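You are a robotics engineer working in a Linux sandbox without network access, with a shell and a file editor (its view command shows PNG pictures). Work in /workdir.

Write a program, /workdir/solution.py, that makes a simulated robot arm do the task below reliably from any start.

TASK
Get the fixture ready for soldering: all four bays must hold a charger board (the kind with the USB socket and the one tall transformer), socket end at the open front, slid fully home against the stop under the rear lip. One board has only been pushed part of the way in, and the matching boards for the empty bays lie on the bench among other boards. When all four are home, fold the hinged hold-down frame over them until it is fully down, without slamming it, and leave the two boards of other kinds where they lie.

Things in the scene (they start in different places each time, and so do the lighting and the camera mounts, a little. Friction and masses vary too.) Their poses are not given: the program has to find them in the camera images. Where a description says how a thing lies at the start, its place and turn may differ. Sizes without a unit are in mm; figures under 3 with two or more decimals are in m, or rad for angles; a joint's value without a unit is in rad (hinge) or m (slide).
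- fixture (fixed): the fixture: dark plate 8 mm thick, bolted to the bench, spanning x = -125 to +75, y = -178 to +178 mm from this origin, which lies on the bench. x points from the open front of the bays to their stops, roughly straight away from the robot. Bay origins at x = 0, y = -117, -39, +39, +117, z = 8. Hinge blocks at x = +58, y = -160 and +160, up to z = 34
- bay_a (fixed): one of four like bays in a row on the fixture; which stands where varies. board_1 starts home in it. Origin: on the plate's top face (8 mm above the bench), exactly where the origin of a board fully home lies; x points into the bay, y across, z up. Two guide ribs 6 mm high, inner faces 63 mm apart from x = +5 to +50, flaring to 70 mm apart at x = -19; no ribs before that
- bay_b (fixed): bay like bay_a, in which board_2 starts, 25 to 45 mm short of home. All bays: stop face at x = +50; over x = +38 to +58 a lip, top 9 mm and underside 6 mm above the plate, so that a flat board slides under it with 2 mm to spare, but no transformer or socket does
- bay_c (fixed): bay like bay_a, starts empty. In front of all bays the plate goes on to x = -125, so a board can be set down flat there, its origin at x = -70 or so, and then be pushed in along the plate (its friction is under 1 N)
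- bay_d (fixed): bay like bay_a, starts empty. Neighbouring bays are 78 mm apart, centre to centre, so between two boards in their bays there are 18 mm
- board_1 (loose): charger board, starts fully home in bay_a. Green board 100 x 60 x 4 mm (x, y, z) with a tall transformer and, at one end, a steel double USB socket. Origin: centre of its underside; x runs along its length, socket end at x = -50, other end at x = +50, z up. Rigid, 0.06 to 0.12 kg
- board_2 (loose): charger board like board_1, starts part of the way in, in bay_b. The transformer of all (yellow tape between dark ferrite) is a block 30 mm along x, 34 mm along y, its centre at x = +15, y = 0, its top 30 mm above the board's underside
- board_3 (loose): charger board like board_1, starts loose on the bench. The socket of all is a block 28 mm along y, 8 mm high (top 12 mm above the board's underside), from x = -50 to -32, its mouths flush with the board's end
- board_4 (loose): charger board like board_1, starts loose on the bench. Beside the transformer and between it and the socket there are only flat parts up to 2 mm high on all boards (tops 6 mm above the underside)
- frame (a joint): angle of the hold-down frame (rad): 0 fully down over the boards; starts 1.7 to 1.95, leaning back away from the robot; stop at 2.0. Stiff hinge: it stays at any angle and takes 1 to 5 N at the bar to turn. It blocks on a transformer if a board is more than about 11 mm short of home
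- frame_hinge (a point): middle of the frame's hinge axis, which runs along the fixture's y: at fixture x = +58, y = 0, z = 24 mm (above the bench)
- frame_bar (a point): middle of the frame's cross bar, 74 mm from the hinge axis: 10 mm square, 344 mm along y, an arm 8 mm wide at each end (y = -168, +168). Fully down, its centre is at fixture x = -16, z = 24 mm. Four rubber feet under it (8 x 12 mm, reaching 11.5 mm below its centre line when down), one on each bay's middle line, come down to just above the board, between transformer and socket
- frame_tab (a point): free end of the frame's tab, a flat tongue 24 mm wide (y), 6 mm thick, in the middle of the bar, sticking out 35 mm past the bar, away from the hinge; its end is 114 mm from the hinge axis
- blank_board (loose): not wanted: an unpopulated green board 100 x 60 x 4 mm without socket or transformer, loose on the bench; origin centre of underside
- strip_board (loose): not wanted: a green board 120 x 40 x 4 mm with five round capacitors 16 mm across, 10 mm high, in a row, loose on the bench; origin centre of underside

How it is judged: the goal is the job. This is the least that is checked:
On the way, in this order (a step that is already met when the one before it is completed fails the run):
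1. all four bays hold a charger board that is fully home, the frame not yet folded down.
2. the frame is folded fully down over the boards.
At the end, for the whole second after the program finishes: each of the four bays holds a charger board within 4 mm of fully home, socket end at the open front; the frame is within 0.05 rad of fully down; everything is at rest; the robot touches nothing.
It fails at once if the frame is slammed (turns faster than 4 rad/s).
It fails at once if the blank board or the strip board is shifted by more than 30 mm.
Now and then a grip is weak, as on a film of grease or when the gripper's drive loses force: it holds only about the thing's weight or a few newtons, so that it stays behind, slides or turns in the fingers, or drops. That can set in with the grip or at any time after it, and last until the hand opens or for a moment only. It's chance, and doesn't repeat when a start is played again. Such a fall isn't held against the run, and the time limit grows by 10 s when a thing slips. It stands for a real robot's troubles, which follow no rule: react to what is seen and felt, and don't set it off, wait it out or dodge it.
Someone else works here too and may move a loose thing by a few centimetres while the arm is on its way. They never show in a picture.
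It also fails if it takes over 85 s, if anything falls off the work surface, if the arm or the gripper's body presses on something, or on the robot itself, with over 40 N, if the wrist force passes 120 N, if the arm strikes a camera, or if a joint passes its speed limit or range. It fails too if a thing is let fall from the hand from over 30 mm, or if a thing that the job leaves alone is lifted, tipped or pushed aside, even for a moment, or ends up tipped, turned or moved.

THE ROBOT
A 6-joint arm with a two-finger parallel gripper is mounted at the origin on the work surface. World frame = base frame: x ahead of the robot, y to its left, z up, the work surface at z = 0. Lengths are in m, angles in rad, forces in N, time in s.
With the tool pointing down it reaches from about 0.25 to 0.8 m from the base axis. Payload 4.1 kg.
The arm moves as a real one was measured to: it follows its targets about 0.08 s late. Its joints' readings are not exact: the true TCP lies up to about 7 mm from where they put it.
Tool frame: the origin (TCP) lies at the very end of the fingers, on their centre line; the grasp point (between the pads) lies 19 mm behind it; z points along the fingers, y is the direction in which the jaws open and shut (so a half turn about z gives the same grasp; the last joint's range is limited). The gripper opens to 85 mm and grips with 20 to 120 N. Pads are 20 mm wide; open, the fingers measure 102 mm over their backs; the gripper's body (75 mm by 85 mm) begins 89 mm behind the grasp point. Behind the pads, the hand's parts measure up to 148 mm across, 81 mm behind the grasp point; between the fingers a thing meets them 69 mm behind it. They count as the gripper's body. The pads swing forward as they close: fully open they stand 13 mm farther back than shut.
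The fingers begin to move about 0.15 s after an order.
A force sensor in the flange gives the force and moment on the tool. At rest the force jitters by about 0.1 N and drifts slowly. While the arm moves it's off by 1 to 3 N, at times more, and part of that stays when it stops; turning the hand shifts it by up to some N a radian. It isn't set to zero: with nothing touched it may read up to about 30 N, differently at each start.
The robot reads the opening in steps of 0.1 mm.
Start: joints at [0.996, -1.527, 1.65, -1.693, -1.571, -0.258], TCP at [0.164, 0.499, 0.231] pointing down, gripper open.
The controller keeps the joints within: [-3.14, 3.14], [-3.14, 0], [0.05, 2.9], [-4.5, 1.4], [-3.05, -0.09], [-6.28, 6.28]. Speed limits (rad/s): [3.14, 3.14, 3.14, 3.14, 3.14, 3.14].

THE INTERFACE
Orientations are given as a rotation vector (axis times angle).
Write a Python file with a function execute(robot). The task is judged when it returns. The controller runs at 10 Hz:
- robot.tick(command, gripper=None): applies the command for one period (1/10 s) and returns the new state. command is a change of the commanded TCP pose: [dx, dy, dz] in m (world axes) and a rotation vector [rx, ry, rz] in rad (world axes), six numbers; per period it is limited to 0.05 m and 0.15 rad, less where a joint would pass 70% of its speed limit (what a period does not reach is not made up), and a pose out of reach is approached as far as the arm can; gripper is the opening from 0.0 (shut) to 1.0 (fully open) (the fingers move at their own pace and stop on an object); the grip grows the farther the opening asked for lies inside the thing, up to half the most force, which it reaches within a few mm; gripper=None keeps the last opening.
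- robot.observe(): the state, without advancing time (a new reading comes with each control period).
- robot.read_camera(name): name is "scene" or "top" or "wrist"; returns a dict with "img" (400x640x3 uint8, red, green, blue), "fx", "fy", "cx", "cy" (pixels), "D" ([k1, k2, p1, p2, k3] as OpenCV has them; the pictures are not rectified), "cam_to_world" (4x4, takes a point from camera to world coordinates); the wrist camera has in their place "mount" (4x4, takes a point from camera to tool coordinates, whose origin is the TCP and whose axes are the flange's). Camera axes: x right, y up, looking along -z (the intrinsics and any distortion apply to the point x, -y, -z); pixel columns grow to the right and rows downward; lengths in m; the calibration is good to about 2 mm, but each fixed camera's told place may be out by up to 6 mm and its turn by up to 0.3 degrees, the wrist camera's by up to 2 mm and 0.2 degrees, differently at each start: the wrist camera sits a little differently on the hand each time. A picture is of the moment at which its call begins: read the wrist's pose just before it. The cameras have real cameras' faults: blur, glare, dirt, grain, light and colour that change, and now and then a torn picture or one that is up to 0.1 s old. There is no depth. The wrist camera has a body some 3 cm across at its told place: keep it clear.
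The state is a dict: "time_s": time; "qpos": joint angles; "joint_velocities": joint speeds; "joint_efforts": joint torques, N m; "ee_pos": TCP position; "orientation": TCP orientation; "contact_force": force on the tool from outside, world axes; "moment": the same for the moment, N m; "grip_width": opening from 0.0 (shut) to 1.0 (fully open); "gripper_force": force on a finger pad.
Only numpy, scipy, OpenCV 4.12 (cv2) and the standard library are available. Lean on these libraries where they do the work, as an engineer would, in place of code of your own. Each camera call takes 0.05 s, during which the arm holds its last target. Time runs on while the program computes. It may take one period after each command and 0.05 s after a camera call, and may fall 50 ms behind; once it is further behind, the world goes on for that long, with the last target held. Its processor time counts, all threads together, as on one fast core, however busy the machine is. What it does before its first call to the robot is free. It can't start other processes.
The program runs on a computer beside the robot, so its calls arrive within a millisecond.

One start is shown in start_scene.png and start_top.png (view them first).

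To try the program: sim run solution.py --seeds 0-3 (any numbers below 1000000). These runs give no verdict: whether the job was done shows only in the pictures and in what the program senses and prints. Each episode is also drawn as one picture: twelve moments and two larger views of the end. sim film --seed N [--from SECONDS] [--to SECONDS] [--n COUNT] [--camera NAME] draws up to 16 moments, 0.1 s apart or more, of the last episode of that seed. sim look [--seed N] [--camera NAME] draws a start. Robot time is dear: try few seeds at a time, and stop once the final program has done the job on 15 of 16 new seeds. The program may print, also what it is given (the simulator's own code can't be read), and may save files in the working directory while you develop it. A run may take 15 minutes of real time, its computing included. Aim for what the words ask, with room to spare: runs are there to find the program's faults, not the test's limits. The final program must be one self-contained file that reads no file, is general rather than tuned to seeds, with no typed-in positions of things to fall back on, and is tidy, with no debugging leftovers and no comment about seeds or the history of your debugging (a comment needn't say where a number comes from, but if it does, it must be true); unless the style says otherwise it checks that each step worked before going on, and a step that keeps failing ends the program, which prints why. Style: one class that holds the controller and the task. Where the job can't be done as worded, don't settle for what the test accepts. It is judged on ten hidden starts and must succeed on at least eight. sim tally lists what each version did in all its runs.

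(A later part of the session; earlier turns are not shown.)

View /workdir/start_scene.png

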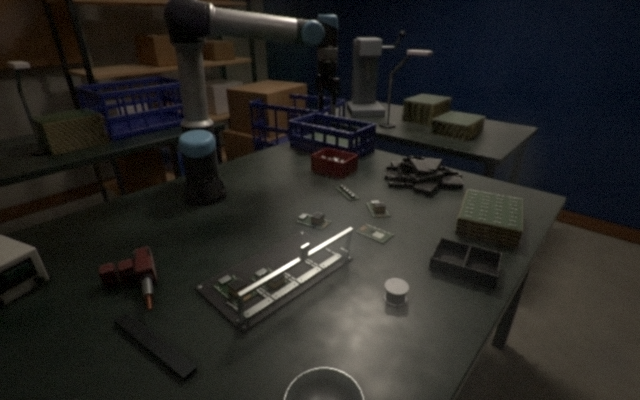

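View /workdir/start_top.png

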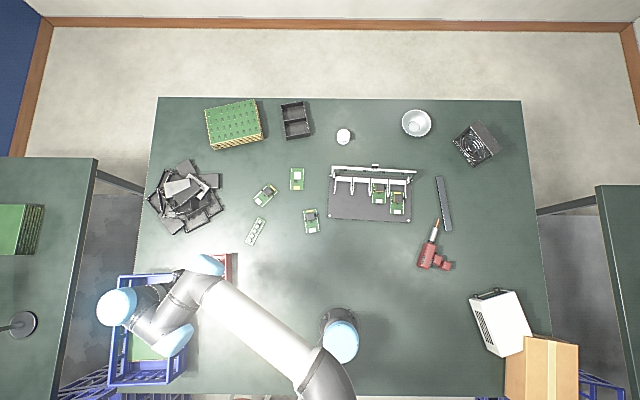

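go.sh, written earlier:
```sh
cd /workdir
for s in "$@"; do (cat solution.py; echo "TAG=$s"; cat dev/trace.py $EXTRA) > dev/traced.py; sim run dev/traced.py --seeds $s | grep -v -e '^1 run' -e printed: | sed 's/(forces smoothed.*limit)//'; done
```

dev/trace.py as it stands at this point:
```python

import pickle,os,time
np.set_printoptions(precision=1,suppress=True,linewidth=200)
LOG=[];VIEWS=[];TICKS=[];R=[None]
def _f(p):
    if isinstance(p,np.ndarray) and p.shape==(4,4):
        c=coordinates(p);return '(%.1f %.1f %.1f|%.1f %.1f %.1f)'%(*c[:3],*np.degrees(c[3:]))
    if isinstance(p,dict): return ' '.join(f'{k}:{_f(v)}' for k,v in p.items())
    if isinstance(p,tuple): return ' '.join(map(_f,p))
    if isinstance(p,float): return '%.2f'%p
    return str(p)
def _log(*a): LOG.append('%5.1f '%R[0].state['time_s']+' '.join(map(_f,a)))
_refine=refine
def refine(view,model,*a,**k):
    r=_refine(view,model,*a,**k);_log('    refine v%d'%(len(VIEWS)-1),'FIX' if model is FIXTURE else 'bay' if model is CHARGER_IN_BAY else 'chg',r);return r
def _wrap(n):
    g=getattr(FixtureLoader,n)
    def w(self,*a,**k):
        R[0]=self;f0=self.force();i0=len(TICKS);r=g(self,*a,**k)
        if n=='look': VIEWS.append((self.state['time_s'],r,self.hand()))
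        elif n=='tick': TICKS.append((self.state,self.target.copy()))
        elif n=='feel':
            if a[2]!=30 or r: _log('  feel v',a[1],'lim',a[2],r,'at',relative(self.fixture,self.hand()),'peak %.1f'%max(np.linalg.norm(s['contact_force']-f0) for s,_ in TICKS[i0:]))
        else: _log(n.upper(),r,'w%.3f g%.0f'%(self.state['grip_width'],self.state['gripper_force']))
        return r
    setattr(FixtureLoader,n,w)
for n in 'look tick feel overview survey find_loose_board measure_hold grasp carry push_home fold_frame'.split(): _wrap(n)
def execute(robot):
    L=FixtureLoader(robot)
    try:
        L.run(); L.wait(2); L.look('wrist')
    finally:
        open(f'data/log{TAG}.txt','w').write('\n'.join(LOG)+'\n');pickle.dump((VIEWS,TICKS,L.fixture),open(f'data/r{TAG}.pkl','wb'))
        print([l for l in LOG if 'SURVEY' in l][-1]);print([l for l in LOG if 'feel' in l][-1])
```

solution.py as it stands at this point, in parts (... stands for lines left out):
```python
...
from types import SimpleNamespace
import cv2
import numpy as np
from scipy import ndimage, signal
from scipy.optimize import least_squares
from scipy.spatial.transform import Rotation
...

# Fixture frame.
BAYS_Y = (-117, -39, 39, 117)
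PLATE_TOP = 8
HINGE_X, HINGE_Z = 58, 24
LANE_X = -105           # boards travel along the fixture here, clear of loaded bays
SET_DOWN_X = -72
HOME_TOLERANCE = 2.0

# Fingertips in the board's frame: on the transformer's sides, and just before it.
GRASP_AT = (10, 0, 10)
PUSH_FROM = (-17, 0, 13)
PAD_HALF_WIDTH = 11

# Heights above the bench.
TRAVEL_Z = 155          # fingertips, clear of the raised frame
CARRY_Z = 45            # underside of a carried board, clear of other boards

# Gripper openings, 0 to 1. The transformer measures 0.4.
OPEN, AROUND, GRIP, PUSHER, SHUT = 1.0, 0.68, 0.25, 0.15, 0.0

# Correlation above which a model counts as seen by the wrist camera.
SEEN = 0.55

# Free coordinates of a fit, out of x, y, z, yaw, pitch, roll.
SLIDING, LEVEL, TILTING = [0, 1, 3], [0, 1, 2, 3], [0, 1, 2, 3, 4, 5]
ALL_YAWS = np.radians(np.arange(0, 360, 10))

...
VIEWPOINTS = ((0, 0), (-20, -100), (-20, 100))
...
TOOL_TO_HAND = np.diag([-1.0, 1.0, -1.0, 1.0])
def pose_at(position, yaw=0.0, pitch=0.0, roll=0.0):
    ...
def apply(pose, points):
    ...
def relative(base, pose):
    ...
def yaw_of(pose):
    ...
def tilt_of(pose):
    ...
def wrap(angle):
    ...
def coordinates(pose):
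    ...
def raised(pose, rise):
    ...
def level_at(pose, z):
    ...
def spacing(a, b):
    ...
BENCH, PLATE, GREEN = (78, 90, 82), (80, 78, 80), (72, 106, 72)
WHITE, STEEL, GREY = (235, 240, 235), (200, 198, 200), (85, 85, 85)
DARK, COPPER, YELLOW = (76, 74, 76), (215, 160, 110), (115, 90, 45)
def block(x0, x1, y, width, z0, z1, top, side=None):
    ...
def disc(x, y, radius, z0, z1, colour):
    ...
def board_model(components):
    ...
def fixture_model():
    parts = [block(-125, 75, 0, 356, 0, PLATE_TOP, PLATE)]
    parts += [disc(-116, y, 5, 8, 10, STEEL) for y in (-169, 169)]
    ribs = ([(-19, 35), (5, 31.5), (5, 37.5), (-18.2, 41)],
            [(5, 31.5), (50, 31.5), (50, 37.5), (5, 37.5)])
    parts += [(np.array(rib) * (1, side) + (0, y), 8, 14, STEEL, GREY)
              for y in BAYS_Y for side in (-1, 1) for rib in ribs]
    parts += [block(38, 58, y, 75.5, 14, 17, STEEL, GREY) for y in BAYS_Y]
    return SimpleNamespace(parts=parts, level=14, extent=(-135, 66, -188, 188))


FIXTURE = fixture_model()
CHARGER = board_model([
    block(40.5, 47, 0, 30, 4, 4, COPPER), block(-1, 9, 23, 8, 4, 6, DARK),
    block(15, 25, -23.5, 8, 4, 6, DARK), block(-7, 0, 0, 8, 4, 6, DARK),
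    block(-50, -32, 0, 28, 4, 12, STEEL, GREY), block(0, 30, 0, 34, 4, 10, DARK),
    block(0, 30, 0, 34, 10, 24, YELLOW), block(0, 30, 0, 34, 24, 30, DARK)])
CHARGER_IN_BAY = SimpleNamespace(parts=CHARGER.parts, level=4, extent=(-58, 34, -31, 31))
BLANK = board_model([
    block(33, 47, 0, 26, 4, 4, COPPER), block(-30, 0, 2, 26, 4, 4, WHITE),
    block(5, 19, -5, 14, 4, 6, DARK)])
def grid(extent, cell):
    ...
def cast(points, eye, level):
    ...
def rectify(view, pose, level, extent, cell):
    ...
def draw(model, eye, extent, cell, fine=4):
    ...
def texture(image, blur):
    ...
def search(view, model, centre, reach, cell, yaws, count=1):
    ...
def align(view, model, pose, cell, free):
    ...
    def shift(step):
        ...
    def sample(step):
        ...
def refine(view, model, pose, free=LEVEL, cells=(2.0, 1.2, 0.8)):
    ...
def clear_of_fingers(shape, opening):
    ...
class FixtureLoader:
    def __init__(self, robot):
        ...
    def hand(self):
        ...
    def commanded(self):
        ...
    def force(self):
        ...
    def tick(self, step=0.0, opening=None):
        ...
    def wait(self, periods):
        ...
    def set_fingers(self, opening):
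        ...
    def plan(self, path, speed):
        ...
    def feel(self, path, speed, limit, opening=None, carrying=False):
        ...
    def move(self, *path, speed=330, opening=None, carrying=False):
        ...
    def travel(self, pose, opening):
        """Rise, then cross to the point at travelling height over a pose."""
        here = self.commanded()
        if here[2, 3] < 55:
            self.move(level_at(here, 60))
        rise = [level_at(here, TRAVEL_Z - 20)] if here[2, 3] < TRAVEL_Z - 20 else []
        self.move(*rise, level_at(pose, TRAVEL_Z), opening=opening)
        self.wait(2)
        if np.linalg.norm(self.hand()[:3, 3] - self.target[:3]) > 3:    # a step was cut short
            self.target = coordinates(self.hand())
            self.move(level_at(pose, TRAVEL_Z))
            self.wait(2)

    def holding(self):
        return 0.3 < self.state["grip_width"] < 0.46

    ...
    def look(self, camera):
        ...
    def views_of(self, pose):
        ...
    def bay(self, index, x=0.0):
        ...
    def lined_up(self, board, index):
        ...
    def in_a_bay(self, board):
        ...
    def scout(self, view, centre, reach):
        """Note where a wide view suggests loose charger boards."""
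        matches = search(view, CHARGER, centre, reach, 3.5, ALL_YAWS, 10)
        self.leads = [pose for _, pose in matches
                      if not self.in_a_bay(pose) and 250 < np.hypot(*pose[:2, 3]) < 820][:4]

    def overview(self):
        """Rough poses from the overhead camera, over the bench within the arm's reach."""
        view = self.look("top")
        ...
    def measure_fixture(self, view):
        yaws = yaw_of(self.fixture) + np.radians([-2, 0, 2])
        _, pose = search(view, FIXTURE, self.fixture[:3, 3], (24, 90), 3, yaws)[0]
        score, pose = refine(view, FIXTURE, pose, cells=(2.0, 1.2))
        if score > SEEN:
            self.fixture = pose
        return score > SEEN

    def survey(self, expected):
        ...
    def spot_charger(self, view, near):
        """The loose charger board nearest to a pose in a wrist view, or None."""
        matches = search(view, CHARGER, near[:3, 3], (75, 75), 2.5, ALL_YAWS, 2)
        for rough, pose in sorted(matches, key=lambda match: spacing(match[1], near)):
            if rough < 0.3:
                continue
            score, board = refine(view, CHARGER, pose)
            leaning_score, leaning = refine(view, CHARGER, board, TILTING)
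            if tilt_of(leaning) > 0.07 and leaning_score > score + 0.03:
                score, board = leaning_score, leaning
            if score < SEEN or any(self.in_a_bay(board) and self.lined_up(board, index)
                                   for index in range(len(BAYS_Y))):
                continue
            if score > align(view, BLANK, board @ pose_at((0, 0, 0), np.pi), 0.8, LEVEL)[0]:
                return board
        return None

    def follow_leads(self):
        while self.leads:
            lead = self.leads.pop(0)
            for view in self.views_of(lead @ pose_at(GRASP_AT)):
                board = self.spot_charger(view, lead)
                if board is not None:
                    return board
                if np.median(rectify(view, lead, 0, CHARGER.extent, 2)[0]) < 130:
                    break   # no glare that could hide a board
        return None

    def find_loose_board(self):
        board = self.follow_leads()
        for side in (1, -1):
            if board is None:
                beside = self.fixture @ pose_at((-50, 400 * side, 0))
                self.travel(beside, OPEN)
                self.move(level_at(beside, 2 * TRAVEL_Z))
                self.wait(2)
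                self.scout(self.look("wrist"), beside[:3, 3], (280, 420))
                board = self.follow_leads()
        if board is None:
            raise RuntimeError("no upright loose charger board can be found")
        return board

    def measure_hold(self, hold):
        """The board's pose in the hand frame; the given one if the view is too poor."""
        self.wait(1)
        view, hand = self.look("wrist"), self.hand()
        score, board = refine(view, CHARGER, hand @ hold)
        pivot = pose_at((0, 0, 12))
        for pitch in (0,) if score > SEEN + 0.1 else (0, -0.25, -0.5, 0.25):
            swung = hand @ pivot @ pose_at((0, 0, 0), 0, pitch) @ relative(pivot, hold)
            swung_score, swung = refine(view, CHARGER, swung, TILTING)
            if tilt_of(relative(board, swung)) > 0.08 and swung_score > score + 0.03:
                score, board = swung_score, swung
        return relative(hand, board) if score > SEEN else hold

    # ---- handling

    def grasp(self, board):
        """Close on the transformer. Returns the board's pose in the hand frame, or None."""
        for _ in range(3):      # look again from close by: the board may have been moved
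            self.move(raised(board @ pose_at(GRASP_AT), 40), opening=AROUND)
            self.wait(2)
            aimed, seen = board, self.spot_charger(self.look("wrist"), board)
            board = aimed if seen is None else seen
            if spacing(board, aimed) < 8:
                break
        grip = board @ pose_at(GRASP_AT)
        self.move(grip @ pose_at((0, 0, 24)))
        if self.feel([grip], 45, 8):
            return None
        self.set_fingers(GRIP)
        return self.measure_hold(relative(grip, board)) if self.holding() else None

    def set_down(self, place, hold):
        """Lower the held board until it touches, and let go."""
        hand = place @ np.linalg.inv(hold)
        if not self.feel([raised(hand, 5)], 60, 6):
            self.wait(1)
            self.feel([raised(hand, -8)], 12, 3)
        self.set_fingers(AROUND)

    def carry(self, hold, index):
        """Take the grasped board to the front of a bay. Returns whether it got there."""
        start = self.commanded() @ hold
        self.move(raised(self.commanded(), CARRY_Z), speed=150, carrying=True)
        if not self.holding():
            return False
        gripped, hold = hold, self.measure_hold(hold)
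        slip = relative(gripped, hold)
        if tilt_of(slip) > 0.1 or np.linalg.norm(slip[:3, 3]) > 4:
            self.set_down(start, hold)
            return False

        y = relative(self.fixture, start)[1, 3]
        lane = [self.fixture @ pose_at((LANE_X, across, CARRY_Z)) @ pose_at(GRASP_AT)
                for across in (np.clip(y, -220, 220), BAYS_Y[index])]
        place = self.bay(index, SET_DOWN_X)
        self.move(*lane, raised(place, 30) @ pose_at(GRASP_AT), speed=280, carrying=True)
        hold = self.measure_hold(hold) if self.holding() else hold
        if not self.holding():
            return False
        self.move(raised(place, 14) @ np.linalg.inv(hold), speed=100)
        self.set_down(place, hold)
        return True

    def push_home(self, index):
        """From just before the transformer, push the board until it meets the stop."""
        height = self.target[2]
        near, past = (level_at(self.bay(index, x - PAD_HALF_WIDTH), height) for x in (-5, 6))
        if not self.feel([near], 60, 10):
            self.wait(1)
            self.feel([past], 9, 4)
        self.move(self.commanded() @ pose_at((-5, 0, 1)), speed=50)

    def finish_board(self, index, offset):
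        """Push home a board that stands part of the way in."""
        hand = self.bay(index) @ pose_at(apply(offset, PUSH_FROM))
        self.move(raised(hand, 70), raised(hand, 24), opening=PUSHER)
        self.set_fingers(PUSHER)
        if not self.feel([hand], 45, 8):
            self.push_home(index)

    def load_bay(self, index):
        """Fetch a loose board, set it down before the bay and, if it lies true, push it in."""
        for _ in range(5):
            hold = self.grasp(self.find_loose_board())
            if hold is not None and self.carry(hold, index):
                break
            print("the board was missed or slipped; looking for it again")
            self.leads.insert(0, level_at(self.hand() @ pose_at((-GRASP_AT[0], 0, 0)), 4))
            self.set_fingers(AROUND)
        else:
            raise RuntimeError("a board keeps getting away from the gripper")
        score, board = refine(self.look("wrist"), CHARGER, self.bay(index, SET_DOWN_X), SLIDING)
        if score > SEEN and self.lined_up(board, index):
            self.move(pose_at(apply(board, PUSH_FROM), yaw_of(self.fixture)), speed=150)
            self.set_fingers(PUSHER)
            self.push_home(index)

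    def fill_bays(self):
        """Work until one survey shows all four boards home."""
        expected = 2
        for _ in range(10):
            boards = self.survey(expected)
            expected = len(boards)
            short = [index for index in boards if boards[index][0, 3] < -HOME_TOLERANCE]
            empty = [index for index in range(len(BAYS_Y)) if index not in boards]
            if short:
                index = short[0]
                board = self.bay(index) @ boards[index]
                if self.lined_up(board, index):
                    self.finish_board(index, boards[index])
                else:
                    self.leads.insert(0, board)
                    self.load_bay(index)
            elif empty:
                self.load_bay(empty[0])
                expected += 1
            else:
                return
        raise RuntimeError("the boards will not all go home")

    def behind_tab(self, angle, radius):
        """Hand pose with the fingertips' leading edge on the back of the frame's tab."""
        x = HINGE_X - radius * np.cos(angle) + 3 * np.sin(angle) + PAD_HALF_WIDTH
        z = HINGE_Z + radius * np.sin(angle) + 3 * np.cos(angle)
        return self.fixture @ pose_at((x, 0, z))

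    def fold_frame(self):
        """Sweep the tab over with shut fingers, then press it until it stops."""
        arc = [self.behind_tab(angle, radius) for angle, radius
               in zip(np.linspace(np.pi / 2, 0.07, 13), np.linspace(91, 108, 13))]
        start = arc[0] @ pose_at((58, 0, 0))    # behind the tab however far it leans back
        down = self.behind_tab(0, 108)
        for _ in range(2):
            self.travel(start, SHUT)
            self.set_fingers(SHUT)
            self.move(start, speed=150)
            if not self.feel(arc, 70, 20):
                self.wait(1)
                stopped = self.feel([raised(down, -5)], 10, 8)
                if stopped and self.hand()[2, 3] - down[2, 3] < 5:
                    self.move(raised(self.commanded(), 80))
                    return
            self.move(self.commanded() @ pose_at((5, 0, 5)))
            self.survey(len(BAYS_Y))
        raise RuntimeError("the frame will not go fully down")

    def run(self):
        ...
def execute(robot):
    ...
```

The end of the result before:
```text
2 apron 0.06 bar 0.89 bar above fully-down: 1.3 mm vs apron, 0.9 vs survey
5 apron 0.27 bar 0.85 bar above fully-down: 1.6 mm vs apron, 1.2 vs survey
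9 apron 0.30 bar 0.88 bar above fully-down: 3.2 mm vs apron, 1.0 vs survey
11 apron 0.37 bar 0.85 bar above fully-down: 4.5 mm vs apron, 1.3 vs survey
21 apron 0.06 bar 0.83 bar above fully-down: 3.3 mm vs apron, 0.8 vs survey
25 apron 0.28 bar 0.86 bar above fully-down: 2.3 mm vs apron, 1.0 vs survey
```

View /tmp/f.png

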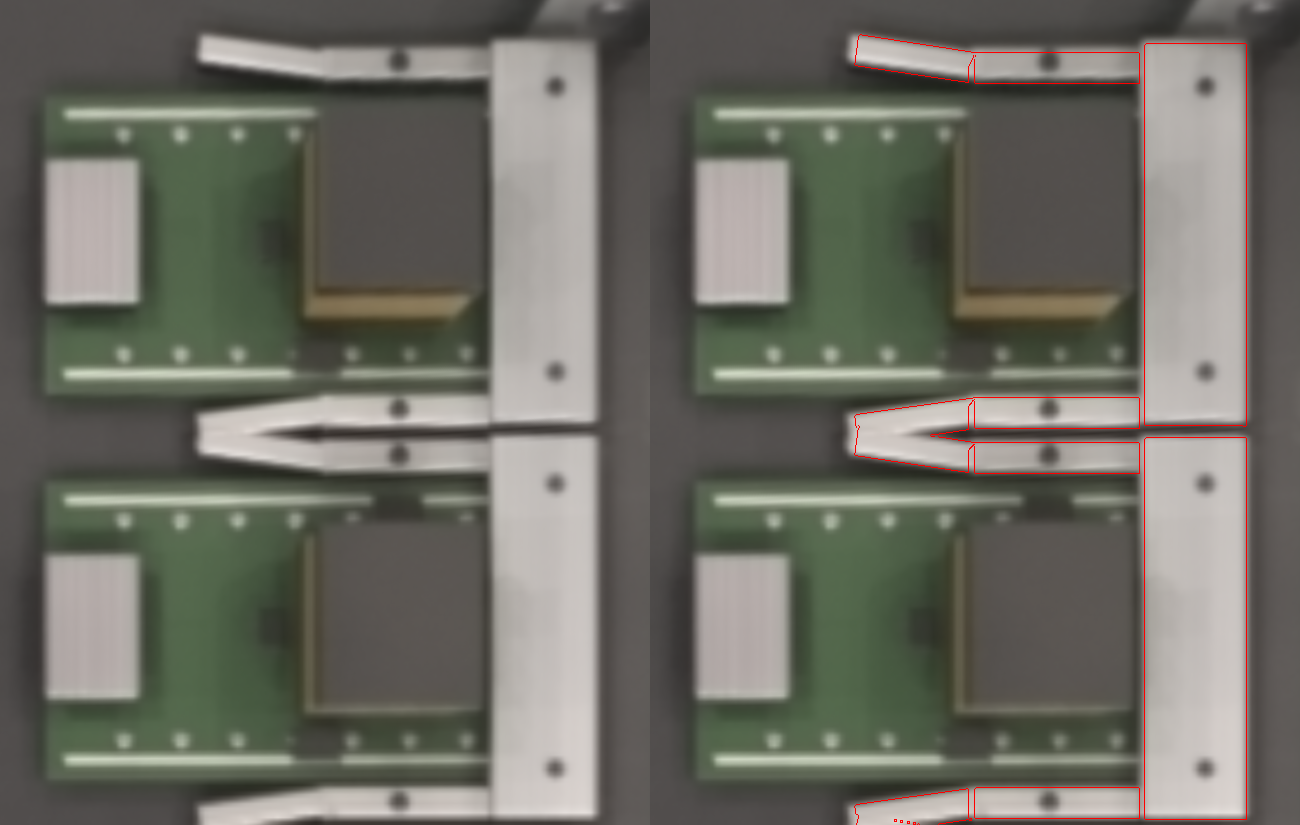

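```bash
cd /workdir; OPENBLAS_NUM_THREADS=1 python3 - <<'E'
import pickle
from solution import *
np.set_printoptions(precision=2,suppress=True,linewidth=200)
def M(ext,bolt=(-116,169),side=GREY,tip=-19):
    parts = [block(-125, 75, 0, 356, 0, PLATE_TOP, PLATE)]
    parts += [disc(bolt[0], y*bolt[1], 5, 8, 10, STEEL) for y in (-1,1)]
    ribs = ([(tip, 35), (5, 31.5), (5, 37.5), (tip+.8, 41)],[(5, 31.5), (50, 31.5), (50, 37.5), (5, 37.5)])[::-1]
    parts += [(np.array(rib) * (1, s) + (0, y), 8, 14, STEEL, side) for y in BAYS_Y for s in (-1, 1) for rib in ribs]
    parts += [block(38, 58, y, 75.5, 14, 17, STEEL, side) for y in BAYS_Y]
    return SimpleNamespace(parts=parts, level=14, extent=ext)
D=[pickle.load(open(f'data/r{s}.pkl','rb')) for s in (2,5,9,11,21,25)]
E=FIXTURE.extent
for n,m in dict(base=M(E),ribs=M((-30,66,-164,164)),b117=M(E,(-117,170)),b118=M(E,(-117,170),tip=-19.5)).items():
  for k in (1,-2):
    r=[refine(V[k][1],m,F,cells=(2,1.2,.8)) for V,T,F in D]
    d=np.array([relative(F,p)[:3,3] for (s,p),(V,T,F) in zip(r,D)])
    print(n,k,np.array([s for s,p in r]),d[:,0],d[:,2])
E
```

```text
base 1 [0.84 0.82 0.84 0.79 0.82 0.82] [-0.71 -0.77 -0.59 -0.75 -0.62 -0.53] [0.64 1.35 1.12 0.74 0.65 1.05]
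base -2 [0.82 0.8  0.81 0.77 0.79 0.82] [-0.36 -0.4  -0.47 -0.37 -0.35 -0.28] [0.35 0.79 0.92 0.37 0.5  0.57]
ribs 1 [0.93 0.93 0.93 0.9  0.9  0.92] [-0.75 -0.81 -0.6  -1.19 -0.78 -0.65] [0.75 1.49 1.19 1.67 0.95 1.32]
ribs -2 [0.91 0.91 0.9  0.86 0.88 0.91] [-0.48 -0.58 -0.43 -0.69 -0.56 -0.44] [0.74 1.36 0.93 1.37 1.02 1.14]
b117 1 [0.84 0.81 0.84 0.77 0.79 0.8 ] [-0.84 -0.48 -0.49 -0.74 -0.53 -0.42] [0.97 0.77 0.81 0.77 0.58 0.99]
b117 -2 [0.82 0.8  0.79 0.77 0.78 0.83] [-0.32 -0.3  -0.22 -0.27 -0.22 -0.22] [0.38 0.63 0.43 0.35 0.49 0.51]
b118 1 [0.85 0.82 0.85 0.77 0.8  0.81] [-0.59 -0.47 -0.56 -0.64 -0.43 -0.53] [0.39 0.71 1.03 0.65 0.46 1.11]
b118 -2 [0.82 0.8  0.81 0.77 0.77 0.83] [-0.28 -0.25 -0.27 -0.26 -0.24 -0.22] [0.29 0.48 0.52 0.31 0.38 0.46]
```

```bash
cd /workdir; python3 - <<'E'
s=open('solution.py').read()
def rep(a,b):
    global s
    assert s.count(a)==1,(s.count(a),a); s=s.replace(a,b)
def between(a,b,new):
    global s
    i=s.index(a);j=s.index(b,i);s=s[:i]+new+s[j:]
rep('''    ribs = ([(-19, 35), (5, 31.5), (5, 37.5), (-18.2, 41)],
            [(5, 31.5), (50, 31.5), (50, 37.5), (5, 37.5)])''','''    ribs = ([(5, 31.5), (50, 31.5), (50, 37.5), (5, 37.5)],
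            [(-19, 35), (5, 31.5), (5, 37.5), (-18.2, 41)])''')
rep('''FIXTURE = fixture_model()
''','''FIXTURE = fixture_model()
RIBS = SimpleNamespace(parts=FIXTURE.parts, level=14, extent=(-30, 66, -164, 164))
''')
rep('refine(view, FIXTURE, pose, cells=(2.0, 1.2))','refine(view, RIBS, pose)')
rep('HOME_TOLERANCE = 2.0','HOME_TOLERANCE = 2')
rep('''# Correlation above''','''FIRM_GRIP = 40          # N on a pad; a sound grip gives about 60

# Correlation above''')
rep('''0.15, 0.0

FIRM''','''0.15, 0.0
FIRM''')
rep('return 0.3 < self.state["grip_width"] < 0.46','return self.state["grip_width"] > GRIP + 0.04')
rep('''< 820][:4]
''','''< 820][:4]
        # The nearer of the likeliest two goes first, so that it is out of the other's way.
        lane = self.fixture @ pose_at((LANE_X, 0, 0))
        self.leads[:2] = sorted(self.leads[:2], key=lambda lead: spacing(lead, lane))
''')
between('    def follow_leads','    def find_loose_board','''    def follow_leads(self):
        """Visit the leads until one shows a charger board. Returns its pose, or None."""
        for rank in range(len(self.leads)):
            lead = self.leads.pop(0)
            for view in self.views_of(lead @ pose_at(GRASP_AT)):
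                board = self.spot_charger(view, lead)
                if board is not None:
                    return board
                glare = np.median(rectify(view, lead, 0, CHARGER.extent, 2)[0]) > 130
                if rank > 0 and not glare:
                    break
        return None

''')
rep('''    def find_loose_board(self):
''','''    def find_loose_board(self):
        """Follow the leads; if they run out, scout from high up on each side of the fixture."""
''')
between('    def grasp(','    def finish_board','''    def grasp(self, board):
        """Close on the transformer. Returns the board's pose in the hand frame, or None."""
        for _ in range(3):      # look again from close by: the board may have been moved
            self.move(raised(board @ pose_at(GRASP_AT), 40), opening=AROUND)
            self.wait(2)
            aimed, board = board, self.look_again(board)
            if spacing(board, aimed) < 8:
                break
        grip = board @ pose_at(GRASP_AT)
        self.move(grip @ pose_at((0, 0, 24)))
        if self.feel([grip], 35, 6):
            return None
        self.set_fingers(GRIP)
        gripped = self.look_again(board)
        if self.state["gripper_force"] < FIRM_GRIP or spacing(gripped, board) > 6:
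            return None
        return relative(self.hand(), gripped)

    def set_down(self, place, hold):
        """Level the held board, lower it until it touches, and let go."""
        hand = place @ np.linalg.inv(hold)
        if not self.feel([raised(hand, 20), raised(hand, 4)], 60, 6):
            self.wait(1)
            self.feel([raised(hand, -8)], 7, 2.5)
        self.set_fingers(AROUND)

    def carry(self, hold, index):
        """Take the grasped board to the front of a bay. Returns whether it got there."""
        start = self.commanded() @ hold
        self.move(raised(self.commanded(), CARRY_Z), speed=150, carrying=True)
        gripped, hold = hold, self.measure_hold(hold)
        if not self.holding():
            return False
        slip = relative(gripped, hold)
        if tilt_of(slip) > 0.1 or np.linalg.norm(slip[:3, 3]) > 4:
            self.set_down(start, hold)
            return False

        y = relative(self.fixture, start)[1, 3]
        route = ((LANE_X, np.clip(y, -220, 220)), (LANE_X, BAYS_Y[index]),
                 (SET_DOWN_X, BAYS_Y[index]))
        self.move(*(self.fixture @ pose_at((*point, CARRY_Z)) @ np.linalg.inv(hold)
                    for point in route), speed=250, carrying=True)
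        hold = self.measure_hold(hold)
        if not self.holding():
            return False
        self.set_down(self.bay(index, SET_DOWN_X), hold)
        return True

    def push_home(self, index):
        """From just before the transformer, push the board until it meets the stop."""
        height = self.target[2]
        near, past = (level_at(self.bay(index, x - PAD_HALF_WIDTH), height) for x in (-4, 6))
        if not self.feel([near], 60, 8):
            self.wait(1)
            self.feel([past], 7, 4)
        self.move(self.commanded() @ pose_at((-5, 0, 1)), speed=50)

''')
rep('''    def follow_leads(self):''','''    def look_again(self, board):
        """A fresh measurement of a board's pose; the given one if the view is too poor."""
        seen = self.spot_charger(self.look("wrist"), board)
        return seen if seen is not None and spacing(seen, board) < 60 else board

    def follow_leads(self):''')
rep('''        self.wait(1)
        view, hand = self.look("wrist"), self.hand()
''','''        self.wait(2)
        if not self.holding():
            return hold
        view, hand = self.look("wrist"), self.hand()
''')
rep('''                score, board = swung_score, swung
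''','''                score, board = swung_score, swung
        self.wait(1)
''')
rep('if not self.feel([hand], 45, 8):','if not self.feel([hand], 35, 6):')
rep('print("the board was missed or slipped; looking for it again")','print("the grip missed, was weak or slipped; going for the board again")')
between('    def fill_bays','    def behind_tab','''    def fill_bays(self):
        """Work until one survey shows all four boards home."""
        boards = self.survey(2)
        for _ in range(8):
            short = [index for index in boards if boards[index][0, 3] < -HOME_TOLERANCE]
            empty = [index for index in range(len(BAYS_Y)) if index not in boards]
            if not short and not empty:
                return
            index = (short + empty)[0]
            if index in empty:
                self.load_bay(index)
            elif self.lined_up(self.bay(index) @ boards[index], index):
                self.finish_board(index, boards[index])
            else:
                self.leads.insert(0, self.bay(index) @ boards[index])
                self.load_bay(index)
            boards = self.survey(len({index, *boards}))
            if index not in boards:     # it must lie askew before the bay
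                self.leads.insert(0, self.bay(index, SET_DOWN_X))
        raise RuntimeError("the boards will not all go home")

''')
rep('np.linspace(np.pi / 2, 0.07, 13)','np.linspace(np.pi / 2, 0.06, 13)')
rep('self.feel([raised(down, -5)], 10, 8)','self.feel([raised(down, -5)], 5, 7)')
rep('''            self.survey(len(BAYS_Y))
''','')
open('solution.py','w').write(s)
E
cat > dev/inject.py <<'E'

# fault injection for development: let go of the board once, at a chosen place along the carry
_carry=FixtureLoader.carry;_tick=FixtureLoader.tick;ST={'on':False,'n':0,'k':0}
DROP={30:[225,60],31:[300,195],32:[-20,260]}.get(TAG,[])
def carry(self,*a):
    ST['on']=True;r=_carry(self,*a);ST['on']=False;return r
def tick(self,step=0.0,opening=None):
    if ST['k']:
        ST['k']-=1
        if ST['k']==0: opening=GRIP
    elif ST['on'] and ST['n']<len(DROP) and self.target[2]>50 and np.any(np.atleast_1d(step)[:2]>1e-3)|np.any(np.atleast_1d(step)[:2]<-1e-3) and relative(self.fixture,self.hand())[1,3]<DROP[ST['n']]+60:
        ST['n']+=1;ST['k']=1;opening=0.55;_log('INJECT')
    return _tick(self,step,opening)
FixtureLoader.carry=carry;FixtureLoader.tick=tick
E
EXTRA=dev/inject.py bash dev/go.sh 30 31; grep -v -E 'bay|FIX' data/log30.txt
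```

```text
seed 30: ran (60.5 s, 2.8 s of it while the program computed)
  peaks : {'wrist_N': 15.96, 'joint_speed': 0.57}
    the grip missed, was weak or slipped; going for the board again
    the grip missed, was weak or slipped; going for the board again
    done: four boards are home and the frame is down
     52.0 SURVEY 0:(-0.3 -0.4 0.0|0.1 0.0 0.0) 1:(-1.2 0.8 0.0|-0.1 0.0 0.0) 2:(-0.2 0.3 0.0|0.4 0.0 0.0) 3:(-0.1 -0.9 0.0|0.5 0.0 0.0) w1.000 g0
     58.4   feel v 5 lim 7 True at (-38.8 -0.1 29.3|0.0 -0.0 -0.0) peak 15.0
seed 30 drawn, picture: /workdir/pics/film_31_30.png
seed 31: ran (67.01 s, 3.36 s of it while the program computed)
  peaks : {'wrist_N': 15.83, 'joint_speed': 0.54}; upsets: ['board_3 was moved 18 mm at 9.9 s']
    the grip missed, was weak or slipped; going for the board again
    the grip missed, was weak or slipped; going for the board again
    the grip missed, was weak or slipped; going for the board again
    done: four boards are home and the frame is down
     58.3 SURVEY 0:(-1.2 0.0 0.0|-0.1 0.0 0.0) 1:(-0.3 -0.3 0.0|-0.0 0.0 0.0) 2:(-0.4 -0.1 0.0|0.1 0.0 0.0) 3:(-0.2 -0.7 0.0|0.3 0.0 0.0) w1.000 g0
     64.9   feel v 5 lim 7 True at (-38.8 -0.1 28.0|0.0 -0.0 -0.0) peak 9.8
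seed 31 drawn, picture: /workdir/pics/film_32_31.png
  0.0 OVERVIEW None w1.000 g0
  3.0     refine v1 chg 0.92 (571.8 -12.0 2.9|11.0 0.0 0.0)
  3.0 SURVEY 1:(-1.1 0.7 0.0|-0.1 0.0 0.0) 2:(-26.8 0.9 0.0|0.2 0.0 0.0) w1.000 g0
  4.8   feel v 35 lim 6 False at (-43.8 39.8 23.4|0.0 -0.0 0.0) peak 1.3
  5.5   feel v 60 lim 8 False at (-16.4 39.0 21.0|0.0 -0.0 -0.0) peak 1.4
  6.3   feel v 7 lim 4 True at (-11.1 39.0 21.0|-0.0 0.1 -0.0) peak 7.9
  6.5 PUSH_HOME None w0.150 g0
  7.8     refine v2 chg 0.93 (572.0 -12.0 2.7|11.1 0.0 0.0)
  7.8 SURVEY 1:(-1.1 0.7 0.0|-0.1 0.0 0.0) 2:(-0.0 0.3 0.0|0.3 0.0 0.0) w1.000 g0
  9.6     refine v3 chg 0.75 (465.1 316.0 3.2|-13.7 0.0 0.0)
  9.6     refine v3 chg 0.75 (465.3 316.0 2.7|-13.7 -0.2 0.7)
  9.6 FIND_LOOSE_BOARD (465.1 316.0 3.2|-13.7 0.0 0.0) w1.000 g0
 10.7     refine v4 chg 0.84 (464.9 315.8 2.8|-13.7 0.0 0.0)
 10.7     refine v4 chg 0.84 (465.0 315.8 2.7|-13.7 -0.2 0.4)
 12.0   feel v 35 lim 6 False at (-33.2 338.0 12.5|-24.8 -0.0 -0.0) peak 1.5
 12.5     refine v5 chg 0.86 (465.3 316.1 2.9|-13.6 0.0 0.0)
 12.5     refine v5 chg 0.86 (465.3 316.1 2.9|-13.6 0.2 0.8)
 12.5 GRASP (-10.1 0.2 -10.5|0.1 0.1 -0.0) w0.356 g61
 13.6     refine v6 chg 0.86 (465.0 316.0 47.2|-13.6 0.1 -0.0)
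 13.6     refine v6 chg 0.86 (465.1 316.1 47.1|-13.5 0.1 1.2)
 13.8 MEASURE_HOLD (-10.0 0.2 -10.6|0.2 0.1 -0.0) w0.356 g60
 14.3 INJECT
 15.0 MEASURE_HOLD (-10.0 0.2 -10.6|0.2 0.1 -0.0) w0.250 g0
 15.0 CARRY False w0.250 g0
 16.2     refine v7 chg 0.72 (431.5 174.6 6.4|12.9 0.0 0.0)
 16.2     refine v7 chg 0.75 (431.8 175.1 4.6|12.9 -0.1 4.2)
 16.2 FIND_LOOSE_BOARD (431.8 175.1 4.6|12.9 -0.1 4.2) w1.000 g0
 17.3     refine v8 chg 0.81 (431.3 175.5 5.2|12.7 0.0 0.0)
 17.3     refine v8 chg 0.84 (431.4 175.7 4.8|12.7 -0.5 4.7)
 18.6   feel v 35 lim 6 False at (-92.0 210.4 14.6|1.7 -0.5 4.7) peak 1.9
 19.1     refine v9 chg 0.84 (431.6 175.6 5.2|12.8 0.0 0.0)
 19.1     refine v9 chg 0.86 (431.8 175.9 4.9|12.9 -0.5 5.1)
 19.1 GRASP (-10.3 -0.2 -10.1|-0.0 0.6 -4.7) w0.356 g60
 20.2     refine v10 chg 0.85 (431.1 175.4 49.8|12.7 0.1 0.0)
 20.2     refine v10 chg 0.88 (431.3 175.8 49.3|12.9 -0.6 5.3)
 20.5 MEASURE_HOLD (-10.1 0.0 -10.5|0.2 -0.1 0.6) w0.356 g60
 21.2 INJECT
 21.9 MEASURE_HOLD (-10.1 0.0 -10.5|0.2 -0.1 0.6) w0.250 g0
 21.9 CARRY False w0.250 g0
 23.1     refine v11 chg 0.32 (506.4 -65.1 -9.4|-169.7 0.0 0.0)
 23.1     refine v11 chg 0.33 (495.9 -65.9 21.4|-170.2 -19.0 3.9)
 23.1     refine v11 chg 0.75 (463.8 1.8 10.9|16.7 0.0 0.0)
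 23.1     refine v11 chg 0.75 (463.7 1.8 11.1|16.7 0.1 -0.5)
 23.1 FIND_LOOSE_BOARD (463.8 1.8 10.9|16.7 0.0 0.0) w1.000 g0
 24.3     refine v12 chg 0.84 (463.5 2.9 10.5|16.7 0.0 0.0)
 24.3     refine v12 chg 0.84 (463.6 2.9 10.4|16.7 0.0 -0.3)
 25.6   feel v 35 lim 6 False at (-93.6 36.3 20.2|5.6 -0.0 -0.0) peak 1.4
 26.1     refine v13 chg 0.86 (464.1 2.8 10.2|16.8 0.0 0.0)
 26.1     refine v13 chg 0.86 (464.0 2.8 10.5|16.8 -0.4 0.8)
 26.1 GRASP (-9.9 0.0 -10.8|0.2 0.1 0.0) w0.357 g60
 27.1     refine v14 chg 0.88 (463.6 2.9 54.8|16.8 0.1 0.0)
 27.1     refine v14 chg 0.88 (463.6 2.9 55.0|16.8 -0.2 0.4)
 27.3 MEASURE_HOLD (-9.9 -0.0 -10.7|0.2 0.1 0.0) w0.356 g60
 28.7     refine v15 chg 0.88 (523.6 -140.6 47.6|11.0 0.0 0.0)
 28.7     refine v15 chg 0.88 (523.6 -140.5 47.5|11.0 -0.7 0.4)
 29.0 MEASURE_HOLD (-10.0 -0.0 -10.6|0.1 0.1 0.0) w0.356 g60
 29.8   feel v 60 lim 6 False at (-62.1 -116.9 23.8|-0.1 -0.0 -0.0) peak 1.1
 30.7   feel v 7 lim 2.50 True at (-61.8 -117.2 18.7|-0.1 -0.1 -0.1) peak 10.1
 31.1 CARRY True w0.680 g0
 31.1     refine v16 chg 0.83 (523.8 -140.6 10.7|11.0 0.0 0.0)
 33.7   feel v 60 lim 8 False at (-16.4 -117.0 21.0|0.0 -0.0 -0.0) peak 1.7
 34.5   feel v 7 lim 4 True at (-12.1 -117.1 21.0|-0.0 0.1 0.0) peak 11.5
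 34.7 PUSH_HOME None w0.150 g0
 36.2     refine v17 chg 0.92 (571.9 -11.9 2.8|11.1 0.0 0.0)
 36.2 SURVEY 0:(-0.2 -0.3 0.0|0.1 0.0 0.0) 1:(-1.1 0.7 0.0|-0.1 0.0 0.0) 2:(-0.0 0.2 0.0|0.4 0.0 0.0) w1.000 g0
 38.0     refine v18 chg 0.77 (631.0 347.6 3.6|-4.7 0.0 0.0)
 38.0     refine v18 chg 0.76 (631.1 347.7 4.3|-4.8 -0.2 1.0)
 38.0 FIND_LOOSE_BOARD (631.0 347.6 3.6|-4.7 0.0 0.0) w1.000 g0
 39.1     refine v19 chg 0.85 (630.7 347.5 3.5|-4.8 0.0 0.0)
 39.1     refine v19 chg 0.84 (630.9 347.5 3.3|-4.8 -0.1 0.3)
 40.4   feel v 35 lim 6 False at (136.4 338.6 13.1|-15.9 -0.0 -0.0) peak 1.2
 40.9     refine v20 chg 0.88 (631.2 347.8 3.1|-4.6 0.0 0.0)
 40.9     refine v20 chg 0.88 (631.1 347.8 3.3|-4.6 -0.0 0.8)
 40.9 GRASP (-9.9 0.2 -10.9|0.2 0.1 -0.0) w0.356 g61
 41.9     refine v21 chg 0.88 (630.9 347.7 47.7|-4.6 0.1 -0.0)
 41.9     refine v21 chg 0.89 (630.7 347.7 48.0|-4.7 0.4 0.5)
 42.2 MEASURE_HOLD (-9.9 0.2 -10.8|0.2 0.1 -0.0) w0.356 g60
 44.4     refine v22 chg 0.88 (478.6 89.2 47.8|11.0 0.0 0.0)
 44.4     refine v22 chg 0.88 (478.7 89.2 47.7|11.0 -0.3 1.0)
 44.6 MEASURE_HOLD (-10.0 0.3 -10.7|0.1 0.1 -0.0) w0.356 g60
 45.4   feel v 60 lim 6 False at (-62.2 116.7 23.9|-0.2 -0.0 0.0) peak 1.3
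 46.3   feel v 7 lim 2.50 True at (-61.8 116.6 18.6|-0.1 -0.1 0.0) peak 7.0
 46.7 CARRY True w0.680 g0
 46.7     refine v23 chg 0.83 (478.8 88.8 10.8|10.9 0.0 0.0)
 49.3   feel v 60 lim 8 False at (-16.4 117.0 21.0|0.0 0.0 0.0) peak 1.5
 50.3   feel v 7 lim 4 True at (-10.7 117.0 21.0|0.0 0.1 -0.0) peak 14.1
 50.5 PUSH_HOME None w0.150 g0
 52.0     refine v24 chg 0.91 (572.1 -12.1 2.4|11.0 0.0 0.0)
 52.0 SURVEY 0:(-0.3 -0.4 0.0|0.1 0.0 0.0) 1:(-1.2 0.8 0.0|-0.1 0.0 0.0) 2:(-0.2 0.3 0.0|0.4 0.0 0.0) 3:(-0.1 -0.9 0.0|0.5 0.0 0.0) w1.000 g0
 57.1   feel v 70 lim 20 False at (-38.2 0.0 35.1|-0.0 -0.0 0.0) peak 5.1
 58.4   feel v 5 lim 7 True at (-38.8 -0.1 29.3|0.0 -0.0 -0.0) peak 15.0
 58.9 FOLD_FRAME None w0.000 g0
```

```bash
cd /workdir; grep -E 'INJ|FIND|GRASP|CARRY' data/log31.txt; sed -i 's/tilt_of(leaning) > 0.07 and leaning_score > score + 0.03/tilt_of(leaning) > 0.05 and leaning_score > score + 0.01/' solution.py; sed -i "s/model is FIXTURE/model is RIBS/" dev/trace.py
cat > dev/inject2.py <<'E'

# fault injection for development: slacken the grip for a while so the board turns and slides
_carry=FixtureLoader.carry;_tick=FixtureLoader.tick;ST={'on':False,'c':0,'t':0}
def carry(self,*a):
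    ST.update(on=True,t=0);ST['c']+=1;r=_carry(self,*a);ST['on']=False;return r
def tick(self,step=0.0,opening=None):
    if ST['on']:
        ST['t']+=1
        if (ST['c'],ST['t']) in ((1,7),(2,12),(3,14)):
            o=0.40;ST['on']=False;h0=self.measure_hold(pose_at((-10,0,-10.5)))
            for i in range(40):
                g=self.state['gripper_force']
                if i>3: o+=0.0015 if g>5 else 0.0004
                _tick(self,0.0,o)
                if g<2.2: break
            _tick(self,0.0,o);_tick(self,0.0,GRIP);_log('INJECT',o,g,i);ST['on']=True
    return _tick(self,step,opening)
FixtureLoader.carry=carry;FixtureLoader.tick=tick
E
EXTRA=dev/inject2.py bash dev/go.sh 33; grep -v -E 'bay|FIX' data/log33.txt
```

```text
 10.4 FIND_LOOSE_BOARD (521.2 247.4 4.5|-21.5 0.0 0.0) w1.000 g0
 13.3 GRASP (-10.3 1.9 -10.2|0.2 0.1 -0.0) w0.354 g61
 14.7 INJECT
 15.4 CARRY False w0.250 g0
 16.6 FIND_LOOSE_BOARD (505.1 224.7 5.3|-20.6 0.0 0.0) w1.000 g0
 19.5 GRASP (-10.2 1.8 -10.4|0.1 0.1 -0.0) w0.354 g61
 20.4 CARRY False w0.250 g0
 21.9 FIND_LOOSE_BOARD (506.4 227.1 4.1|-20.7 0.0 0.0) w1.000 g0
 24.8 GRASP (-10.3 1.8 -10.0|0.2 0.1 -0.0) w0.354 g61
 26.8 INJECT
 27.5 CARRY False w0.250 g0
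 28.7 FIND_LOOSE_BOARD (405.2 83.4 9.3|4.3 0.8 -9.9) w1.000 g0
 31.6 GRASP (-10.2 2.3 -10.7|-0.0 -0.4 1.2) w0.354 g60
 36.9 CARRY True w0.680 g0
 44.0 FIND_LOOSE_BOARD (614.0 326.6 4.0|-28.7 0.0 0.0) w1.000 g0
 46.9 GRASP (-10.3 1.9 -9.8|0.2 0.0 -0.1) w0.354 g61
 52.8 CARRY True w0.680 g0
seed 33: ran (70.62 s, 3.72 s of it while the program computed)
  peaks : {'wrist_N': 21.06, 'joint_speed': 0.52}; upsets: ['board_3 was moved 18 mm at 9.7 s']
    the grip missed, was weak or slipped; going for the board again
    the grip missed, was weak or slipped; going for the board again
    the grip missed, was weak or slipped; going for the board again
    done: four boards are home and the frame is down
     61.9 SURVEY 0:(-0.9 -0.2 0.0|-0.1 0.0 0.0) 1:(-0.2 -0.0 0.0|-0.3 0.0 0.0) 2:(-0.2 -0.1 0.0|0.1 0.0 0.0) 3:(0.1 -1.1 0.0|0.3 0.0 0.0) w1.000 g0
     68.5   feel v 5 lim 7 True at (-38.8 -0.0 28.2|0.0 -0.0 -0.0) peak 19.6
seed 33 drawn, picture: /workdir/pics/film_33_33.png
  0.0 OVERVIEW None w1.000 g0
  3.1 SURVEY 0:(-0.9 -0.2 0.0|-0.1 0.0 0.0) 2:(-40.5 -0.0 0.0|-0.0 0.0 0.0) w1.000 g0
  5.0   feel v 35 lim 6 False at (-57.5 39.0 23.4|-0.0 -0.0 0.0) peak 1.1
  6.0   feel v 60 lim 8 False at (-16.3 39.0 21.0|-0.0 -0.0 -0.0) peak 0.9
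  7.3   feel v 7 lim 4 True at (-8.4 39.0 21.0|0.0 0.1 -0.0) peak 9.9
  7.5 PUSH_HOME None w0.150 g0
  8.8 SURVEY 0:(-0.9 -0.2 0.0|-0.1 0.0 0.0) 2:(-0.1 -0.1 0.0|0.1 0.0 0.0) w1.000 g0
 10.4     refine v3 chg 0.75 (628.6 142.6 5.9|-14.7 0.0 0.0)
 10.4     refine v3 chg 0.75 (628.6 142.6 5.6|-14.7 0.2 -0.0)
 10.4 FIND_LOOSE_BOARD (628.6 142.6 5.9|-14.7 0.0 0.0) w1.000 g0
 11.5     refine v4 chg 0.83 (628.5 142.8 4.3|-14.7 0.0 0.0)
 11.5     refine v4 chg 0.83 (628.3 142.8 4.6|-14.7 0.7 -0.2)
 12.8   feel v 35 lim 6 False at (92.9 279.0 13.5|1.0 -0.0 0.0) peak 2.3
 13.3     refine v5 chg 0.86 (628.8 143.1 3.4|-14.7 0.0 0.0)
 13.3     refine v5 chg 0.85 (628.7 143.1 3.6|-14.7 0.5 -0.1)
 13.3 GRASP (-10.2 0.3 -11.4|0.0 0.1 -0.0) w0.353 g61
 14.4     refine v6 chg 0.86 (628.4 143.1 47.9|-14.7 0.0 -0.0)
 14.4     refine v6 chg 0.86 (628.3 143.1 47.9|-14.7 0.2 0.1)
 14.7 MEASURE_HOLD (-10.2 0.3 -11.4|-0.0 0.0 0.0) w0.353 g61
 15.2 INJECT 0.40 2.01 2
 15.4 MEASURE_HOLD (-10.2 0.3 -11.4|0.0 0.1 -0.0) w0.250 g0
 15.4 CARRY False w0.250 g0
 16.6     refine v7 chg 0.76 (629.9 141.1 5.3|-14.8 0.0 0.0)
 16.6     refine v7 chg 0.77 (629.7 141.1 5.6|-14.8 1.1 0.2)
 16.6 FIND_LOOSE_BOARD (629.9 141.1 5.3|-14.8 0.0 0.0) w1.000 g0
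 17.7     refine v8 chg 0.84 (629.4 141.0 4.3|-14.8 0.0 0.0)
 17.7     refine v8 chg 0.84 (629.2 141.1 4.5|-14.8 0.6 0.0)
 19.0   feel v 35 lim 6 False at (94.2 277.5 13.5|1.0 0.0 0.0) peak 1.9
 19.5     refine v9 chg 0.86 (629.8 141.2 3.1|-14.9 0.0 0.0)
 19.5     refine v9 chg 0.86 (629.6 141.3 3.4|-14.8 0.6 -0.3)
 19.5 GRASP (-10.0 0.2 -11.7|-0.1 0.1 -0.0) w0.353 g61
 20.6     refine v10 chg 0.86 (629.2 141.3 48.7|-14.8 0.1 -0.0)
 20.6     refine v10 chg 0.86 (629.2 141.3 48.6|-14.9 0.2 0.0)
 20.9 MEASURE_HOLD (-10.3 0.2 -10.6|-0.0 0.1 -0.0) w0.383 g20
 21.3     refine v11 chg 0.86 (604.6 140.8 48.7|-15.0 -0.0 0.0)
 21.3     refine v11 chg 0.86 (604.4 140.8 48.7|-15.0 0.2 0.8)
 21.6 MEASURE_HOLD (-10.2 0.3 -10.6|-0.1 0.0 0.0) w0.383 g20
 22.1 INJECT 0.40 0.00 2
 22.6 MEASURE_HOLD (-10.3 0.2 -10.6|-0.0 0.1 -0.0) w0.250 g0
 22.6 CARRY False w0.250 g0
 23.8     refine v12 chg 0.74 (603.6 133.9 5.4|-18.7 0.0 0.0)
 23.8     refine v12 chg 0.75 (603.5 134.0 5.6|-18.6 0.3 -0.1)
 23.8 FIND_LOOSE_BOARD (603.6 133.9 5.4|-18.7 0.0 0.0) w1.000 g0
 24.9     refine v13 chg 0.83 (603.5 134.2 3.9|-18.7 0.0 0.0)
 24.9     refine v13 chg 0.84 (603.3 134.2 4.3|-18.7 0.6 0.1)
 26.1   feel v 35 lim 6 False at (71.1 263.2 13.1|-3.0 0.0 0.0) peak 1.4
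 26.6     refine v14 chg 0.85 (603.8 134.6 3.4|-18.7 0.0 0.0)
 26.6     refine v14 chg 0.85 (603.7 134.6 3.5|-18.7 0.5 0.1)
 26.6 GRASP (-10.2 0.3 -11.0|0.0 0.1 -0.0) w0.354 g61
 27.7     refine v15 chg 0.86 (603.4 134.5 47.7|-18.7 0.1 -0.0)
 27.7     refine v15 chg 0.86 (603.2 134.6 48.0|-18.7 0.7 0.2)
 28.0 MEASURE_HOLD (-10.2 0.3 -11.1|-0.0 0.1 -0.0) w0.354 g60
 28.6     refine v16 chg 0.86 (529.8 135.7 48.2|-17.4 -0.0 0.0)
 28.6     refine v16 chg 0.86 (529.7 135.7 48.4|-17.5 0.1 0.1)
 28.9 MEASURE_HOLD (-10.2 0.3 -11.0|0.0 0.0 0.0) w0.354 g60
 29.4 INJECT 0.40 2.04 2
 29.9 MEASURE_HOLD (-10.2 0.3 -11.1|-0.0 0.1 -0.0) w0.250 g0
 29.9 CARRY False w0.250 g0
 31.1     refine v17 chg 0.37 (453.3 156.8 0.3|165.5 0.0 0.0)
 31.1     refine v17 chg 0.37 (457.9 155.2 -9.4|165.5 17.6 1.5)
 31.1     refine v17 chg 0.74 (530.9 134.0 5.4|-17.9 0.0 0.0)
 31.1     refine v17 chg 0.74 (530.9 134.0 5.4|-17.9 0.2 -0.3)
 31.1 FIND_LOOSE_BOARD (530.9 134.0 5.4|-17.9 0.0 0.0) w1.000 g0
 32.3     refine v18 chg 0.84 (530.9 134.1 3.8|-17.9 0.0 0.0)
 32.3     refine v18 chg 0.83 (530.8 134.2 4.3|-17.9 0.8 -0.0)
 33.6   feel v 35 lim 6 False at (1.3 243.6 13.0|-2.2 -0.0 0.0) peak 1.5
 34.1     refine v19 chg 0.86 (531.3 134.5 3.2|-17.9 0.0 0.0)
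 34.1     refine v19 chg 0.86 (531.2 134.5 3.5|-17.9 0.5 0.0)
 34.1 GRASP (-10.2 0.3 -11.1|-0.0 0.1 -0.0) w0.354 g61
 35.2     refine v20 chg 0.86 (530.8 134.5 47.7|-17.9 0.1 -0.0)
 35.2     refine v20 chg 0.86 (530.7 134.5 47.8|-18.0 0.1 -0.1)
 35.5 MEASURE_HOLD (-10.2 0.3 -11.1|0.0 0.1 -0.0) w0.354 g60
 37.6     refine v21 chg 0.87 (393.5 -121.2 47.9|-15.7 0.0 0.0)
 37.6     refine v21 chg 0.87 (393.4 -121.2 48.1|-15.8 0.1 0.1)
 38.0 MEASURE_HOLD (-10.1 0.3 -11.3|-0.0 0.1 -0.0) w0.354 g60
 38.8   feel v 60 lim 6 False at (-62.1 -39.3 24.6|0.0 -0.1 0.0) peak 1.6
 39.7   feel v 7 lim 2.50 True at (-61.8 -39.4 19.0|0.0 -0.1 0.0) peak 2.9
 40.1 CARRY True w0.680 g0
 40.1     refine v22 chg 0.82 (393.3 -121.3 11.2|-15.6 0.0 0.0)
 42.6   feel v 60 lim 8 False at (-16.4 -39.0 21.0|0.0 -0.0 -0.0) peak 2.0
 43.9   feel v 7 lim 4 True at (-8.7 -39.1 21.0|0.0 0.1 -0.0) peak 16.0
 44.1 PUSH_HOME None w0.150 g0
 45.4 SURVEY 0:(-0.9 -0.2 0.0|-0.1 0.0 0.0) 1:(-0.2 -0.1 0.0|-0.3 0.0 0.0) 2:(-0.2 -0.1 0.0|0.0 0.0 0.0) w1.000 g0
 47.6     refine v24 chg 0.79 (506.4 363.6 5.1|8.1 0.0 0.0)
 47.6     refine v24 chg 0.79 (506.5 363.6 4.3|8.1 -0.3 0.4)
 47.6 FIND_LOOSE_BOARD (506.4 363.6 5.1|8.1 0.0 0.0) w1.000 g0
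 48.7     refine v25 chg 0.84 (505.9 363.3 4.3|8.1 0.0 0.0)
 48.7     refine v25 chg 0.84 (505.9 363.3 4.6|8.1 0.2 0.2)
 50.0   feel v 35 lim 6 False at (-85.8 461.9 13.4|23.8 0.0 -0.0) peak 1.2
 50.5     refine v26 chg 0.88 (506.0 363.8 3.5|8.1 0.0 0.0)
 50.5     refine v26 chg 0.88 (506.1 363.7 3.7|8.0 -0.1 0.4)
 50.5 GRASP (-10.2 0.3 -11.3|0.1 0.1 -0.0) w0.353 g61
 51.6     refine v27 chg 0.87 (505.6 363.6 48.2|8.1 0.1 -0.0)
 51.6     refine v27 chg 0.88 (505.7 363.5 48.2|7.9 0.2 0.4)
 51.9 MEASURE_HOLD (-10.2 0.3 -11.0|0.1 0.1 -0.0) w0.353 g61
 54.0     refine v28 chg 0.87 (435.7 28.9 47.8|-15.8 0.0 -0.0)
 54.0     refine v28 chg 0.87 (435.7 29.0 47.9|-15.7 -0.0 0.1)
 54.2 MEASURE_HOLD (-10.1 0.3 -11.4|-0.0 0.1 -0.0) w0.353 g61
 55.0   feel v 60 lim 6 False at (-62.1 116.7 24.6|0.0 -0.0 0.0) peak 0.9
 55.9   feel v 7 lim 2.50 True at (-61.8 116.7 19.1|0.0 -0.1 0.0) peak 4.7
 56.3 CARRY True w0.680 g0
 56.3     refine v29 chg 0.83 (435.6 29.0 11.2|-15.6 0.0 0.0)
 58.9   feel v 60 lim 8 False at (-16.4 117.0 21.0|-0.0 -0.0 -0.0) peak 1.9
 60.2   feel v 7 lim 4 True at (-8.6 117.0 21.0|0.0 0.1 -0.0) peak 13.5
 60.4 PUSH_HOME None w0.150 g0
 61.9 SURVEY 0:(-0.9 -0.2 0.0|-0.1 0.0 0.0) 1:(-0.2 -0.0 0.0|-0.3 0.0 0.0) 2:(-0.2 -0.1 0.0|0.1 0.0 0.0) 3:(0.1 -1.1 0.0|0.3 0.0 0.0) w1.000 g0
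 67.1   feel v 70 lim 20 False at (-38.2 0.0 35.1|-0.0 0.0 0.0) peak 4.0
 68.5   feel v 5 lim 7 True at (-38.8 -0.0 28.2|0.0 -0.0 -0.0) peak 19.6
 69.0 FOLD_FRAME None w0.000 g0
```

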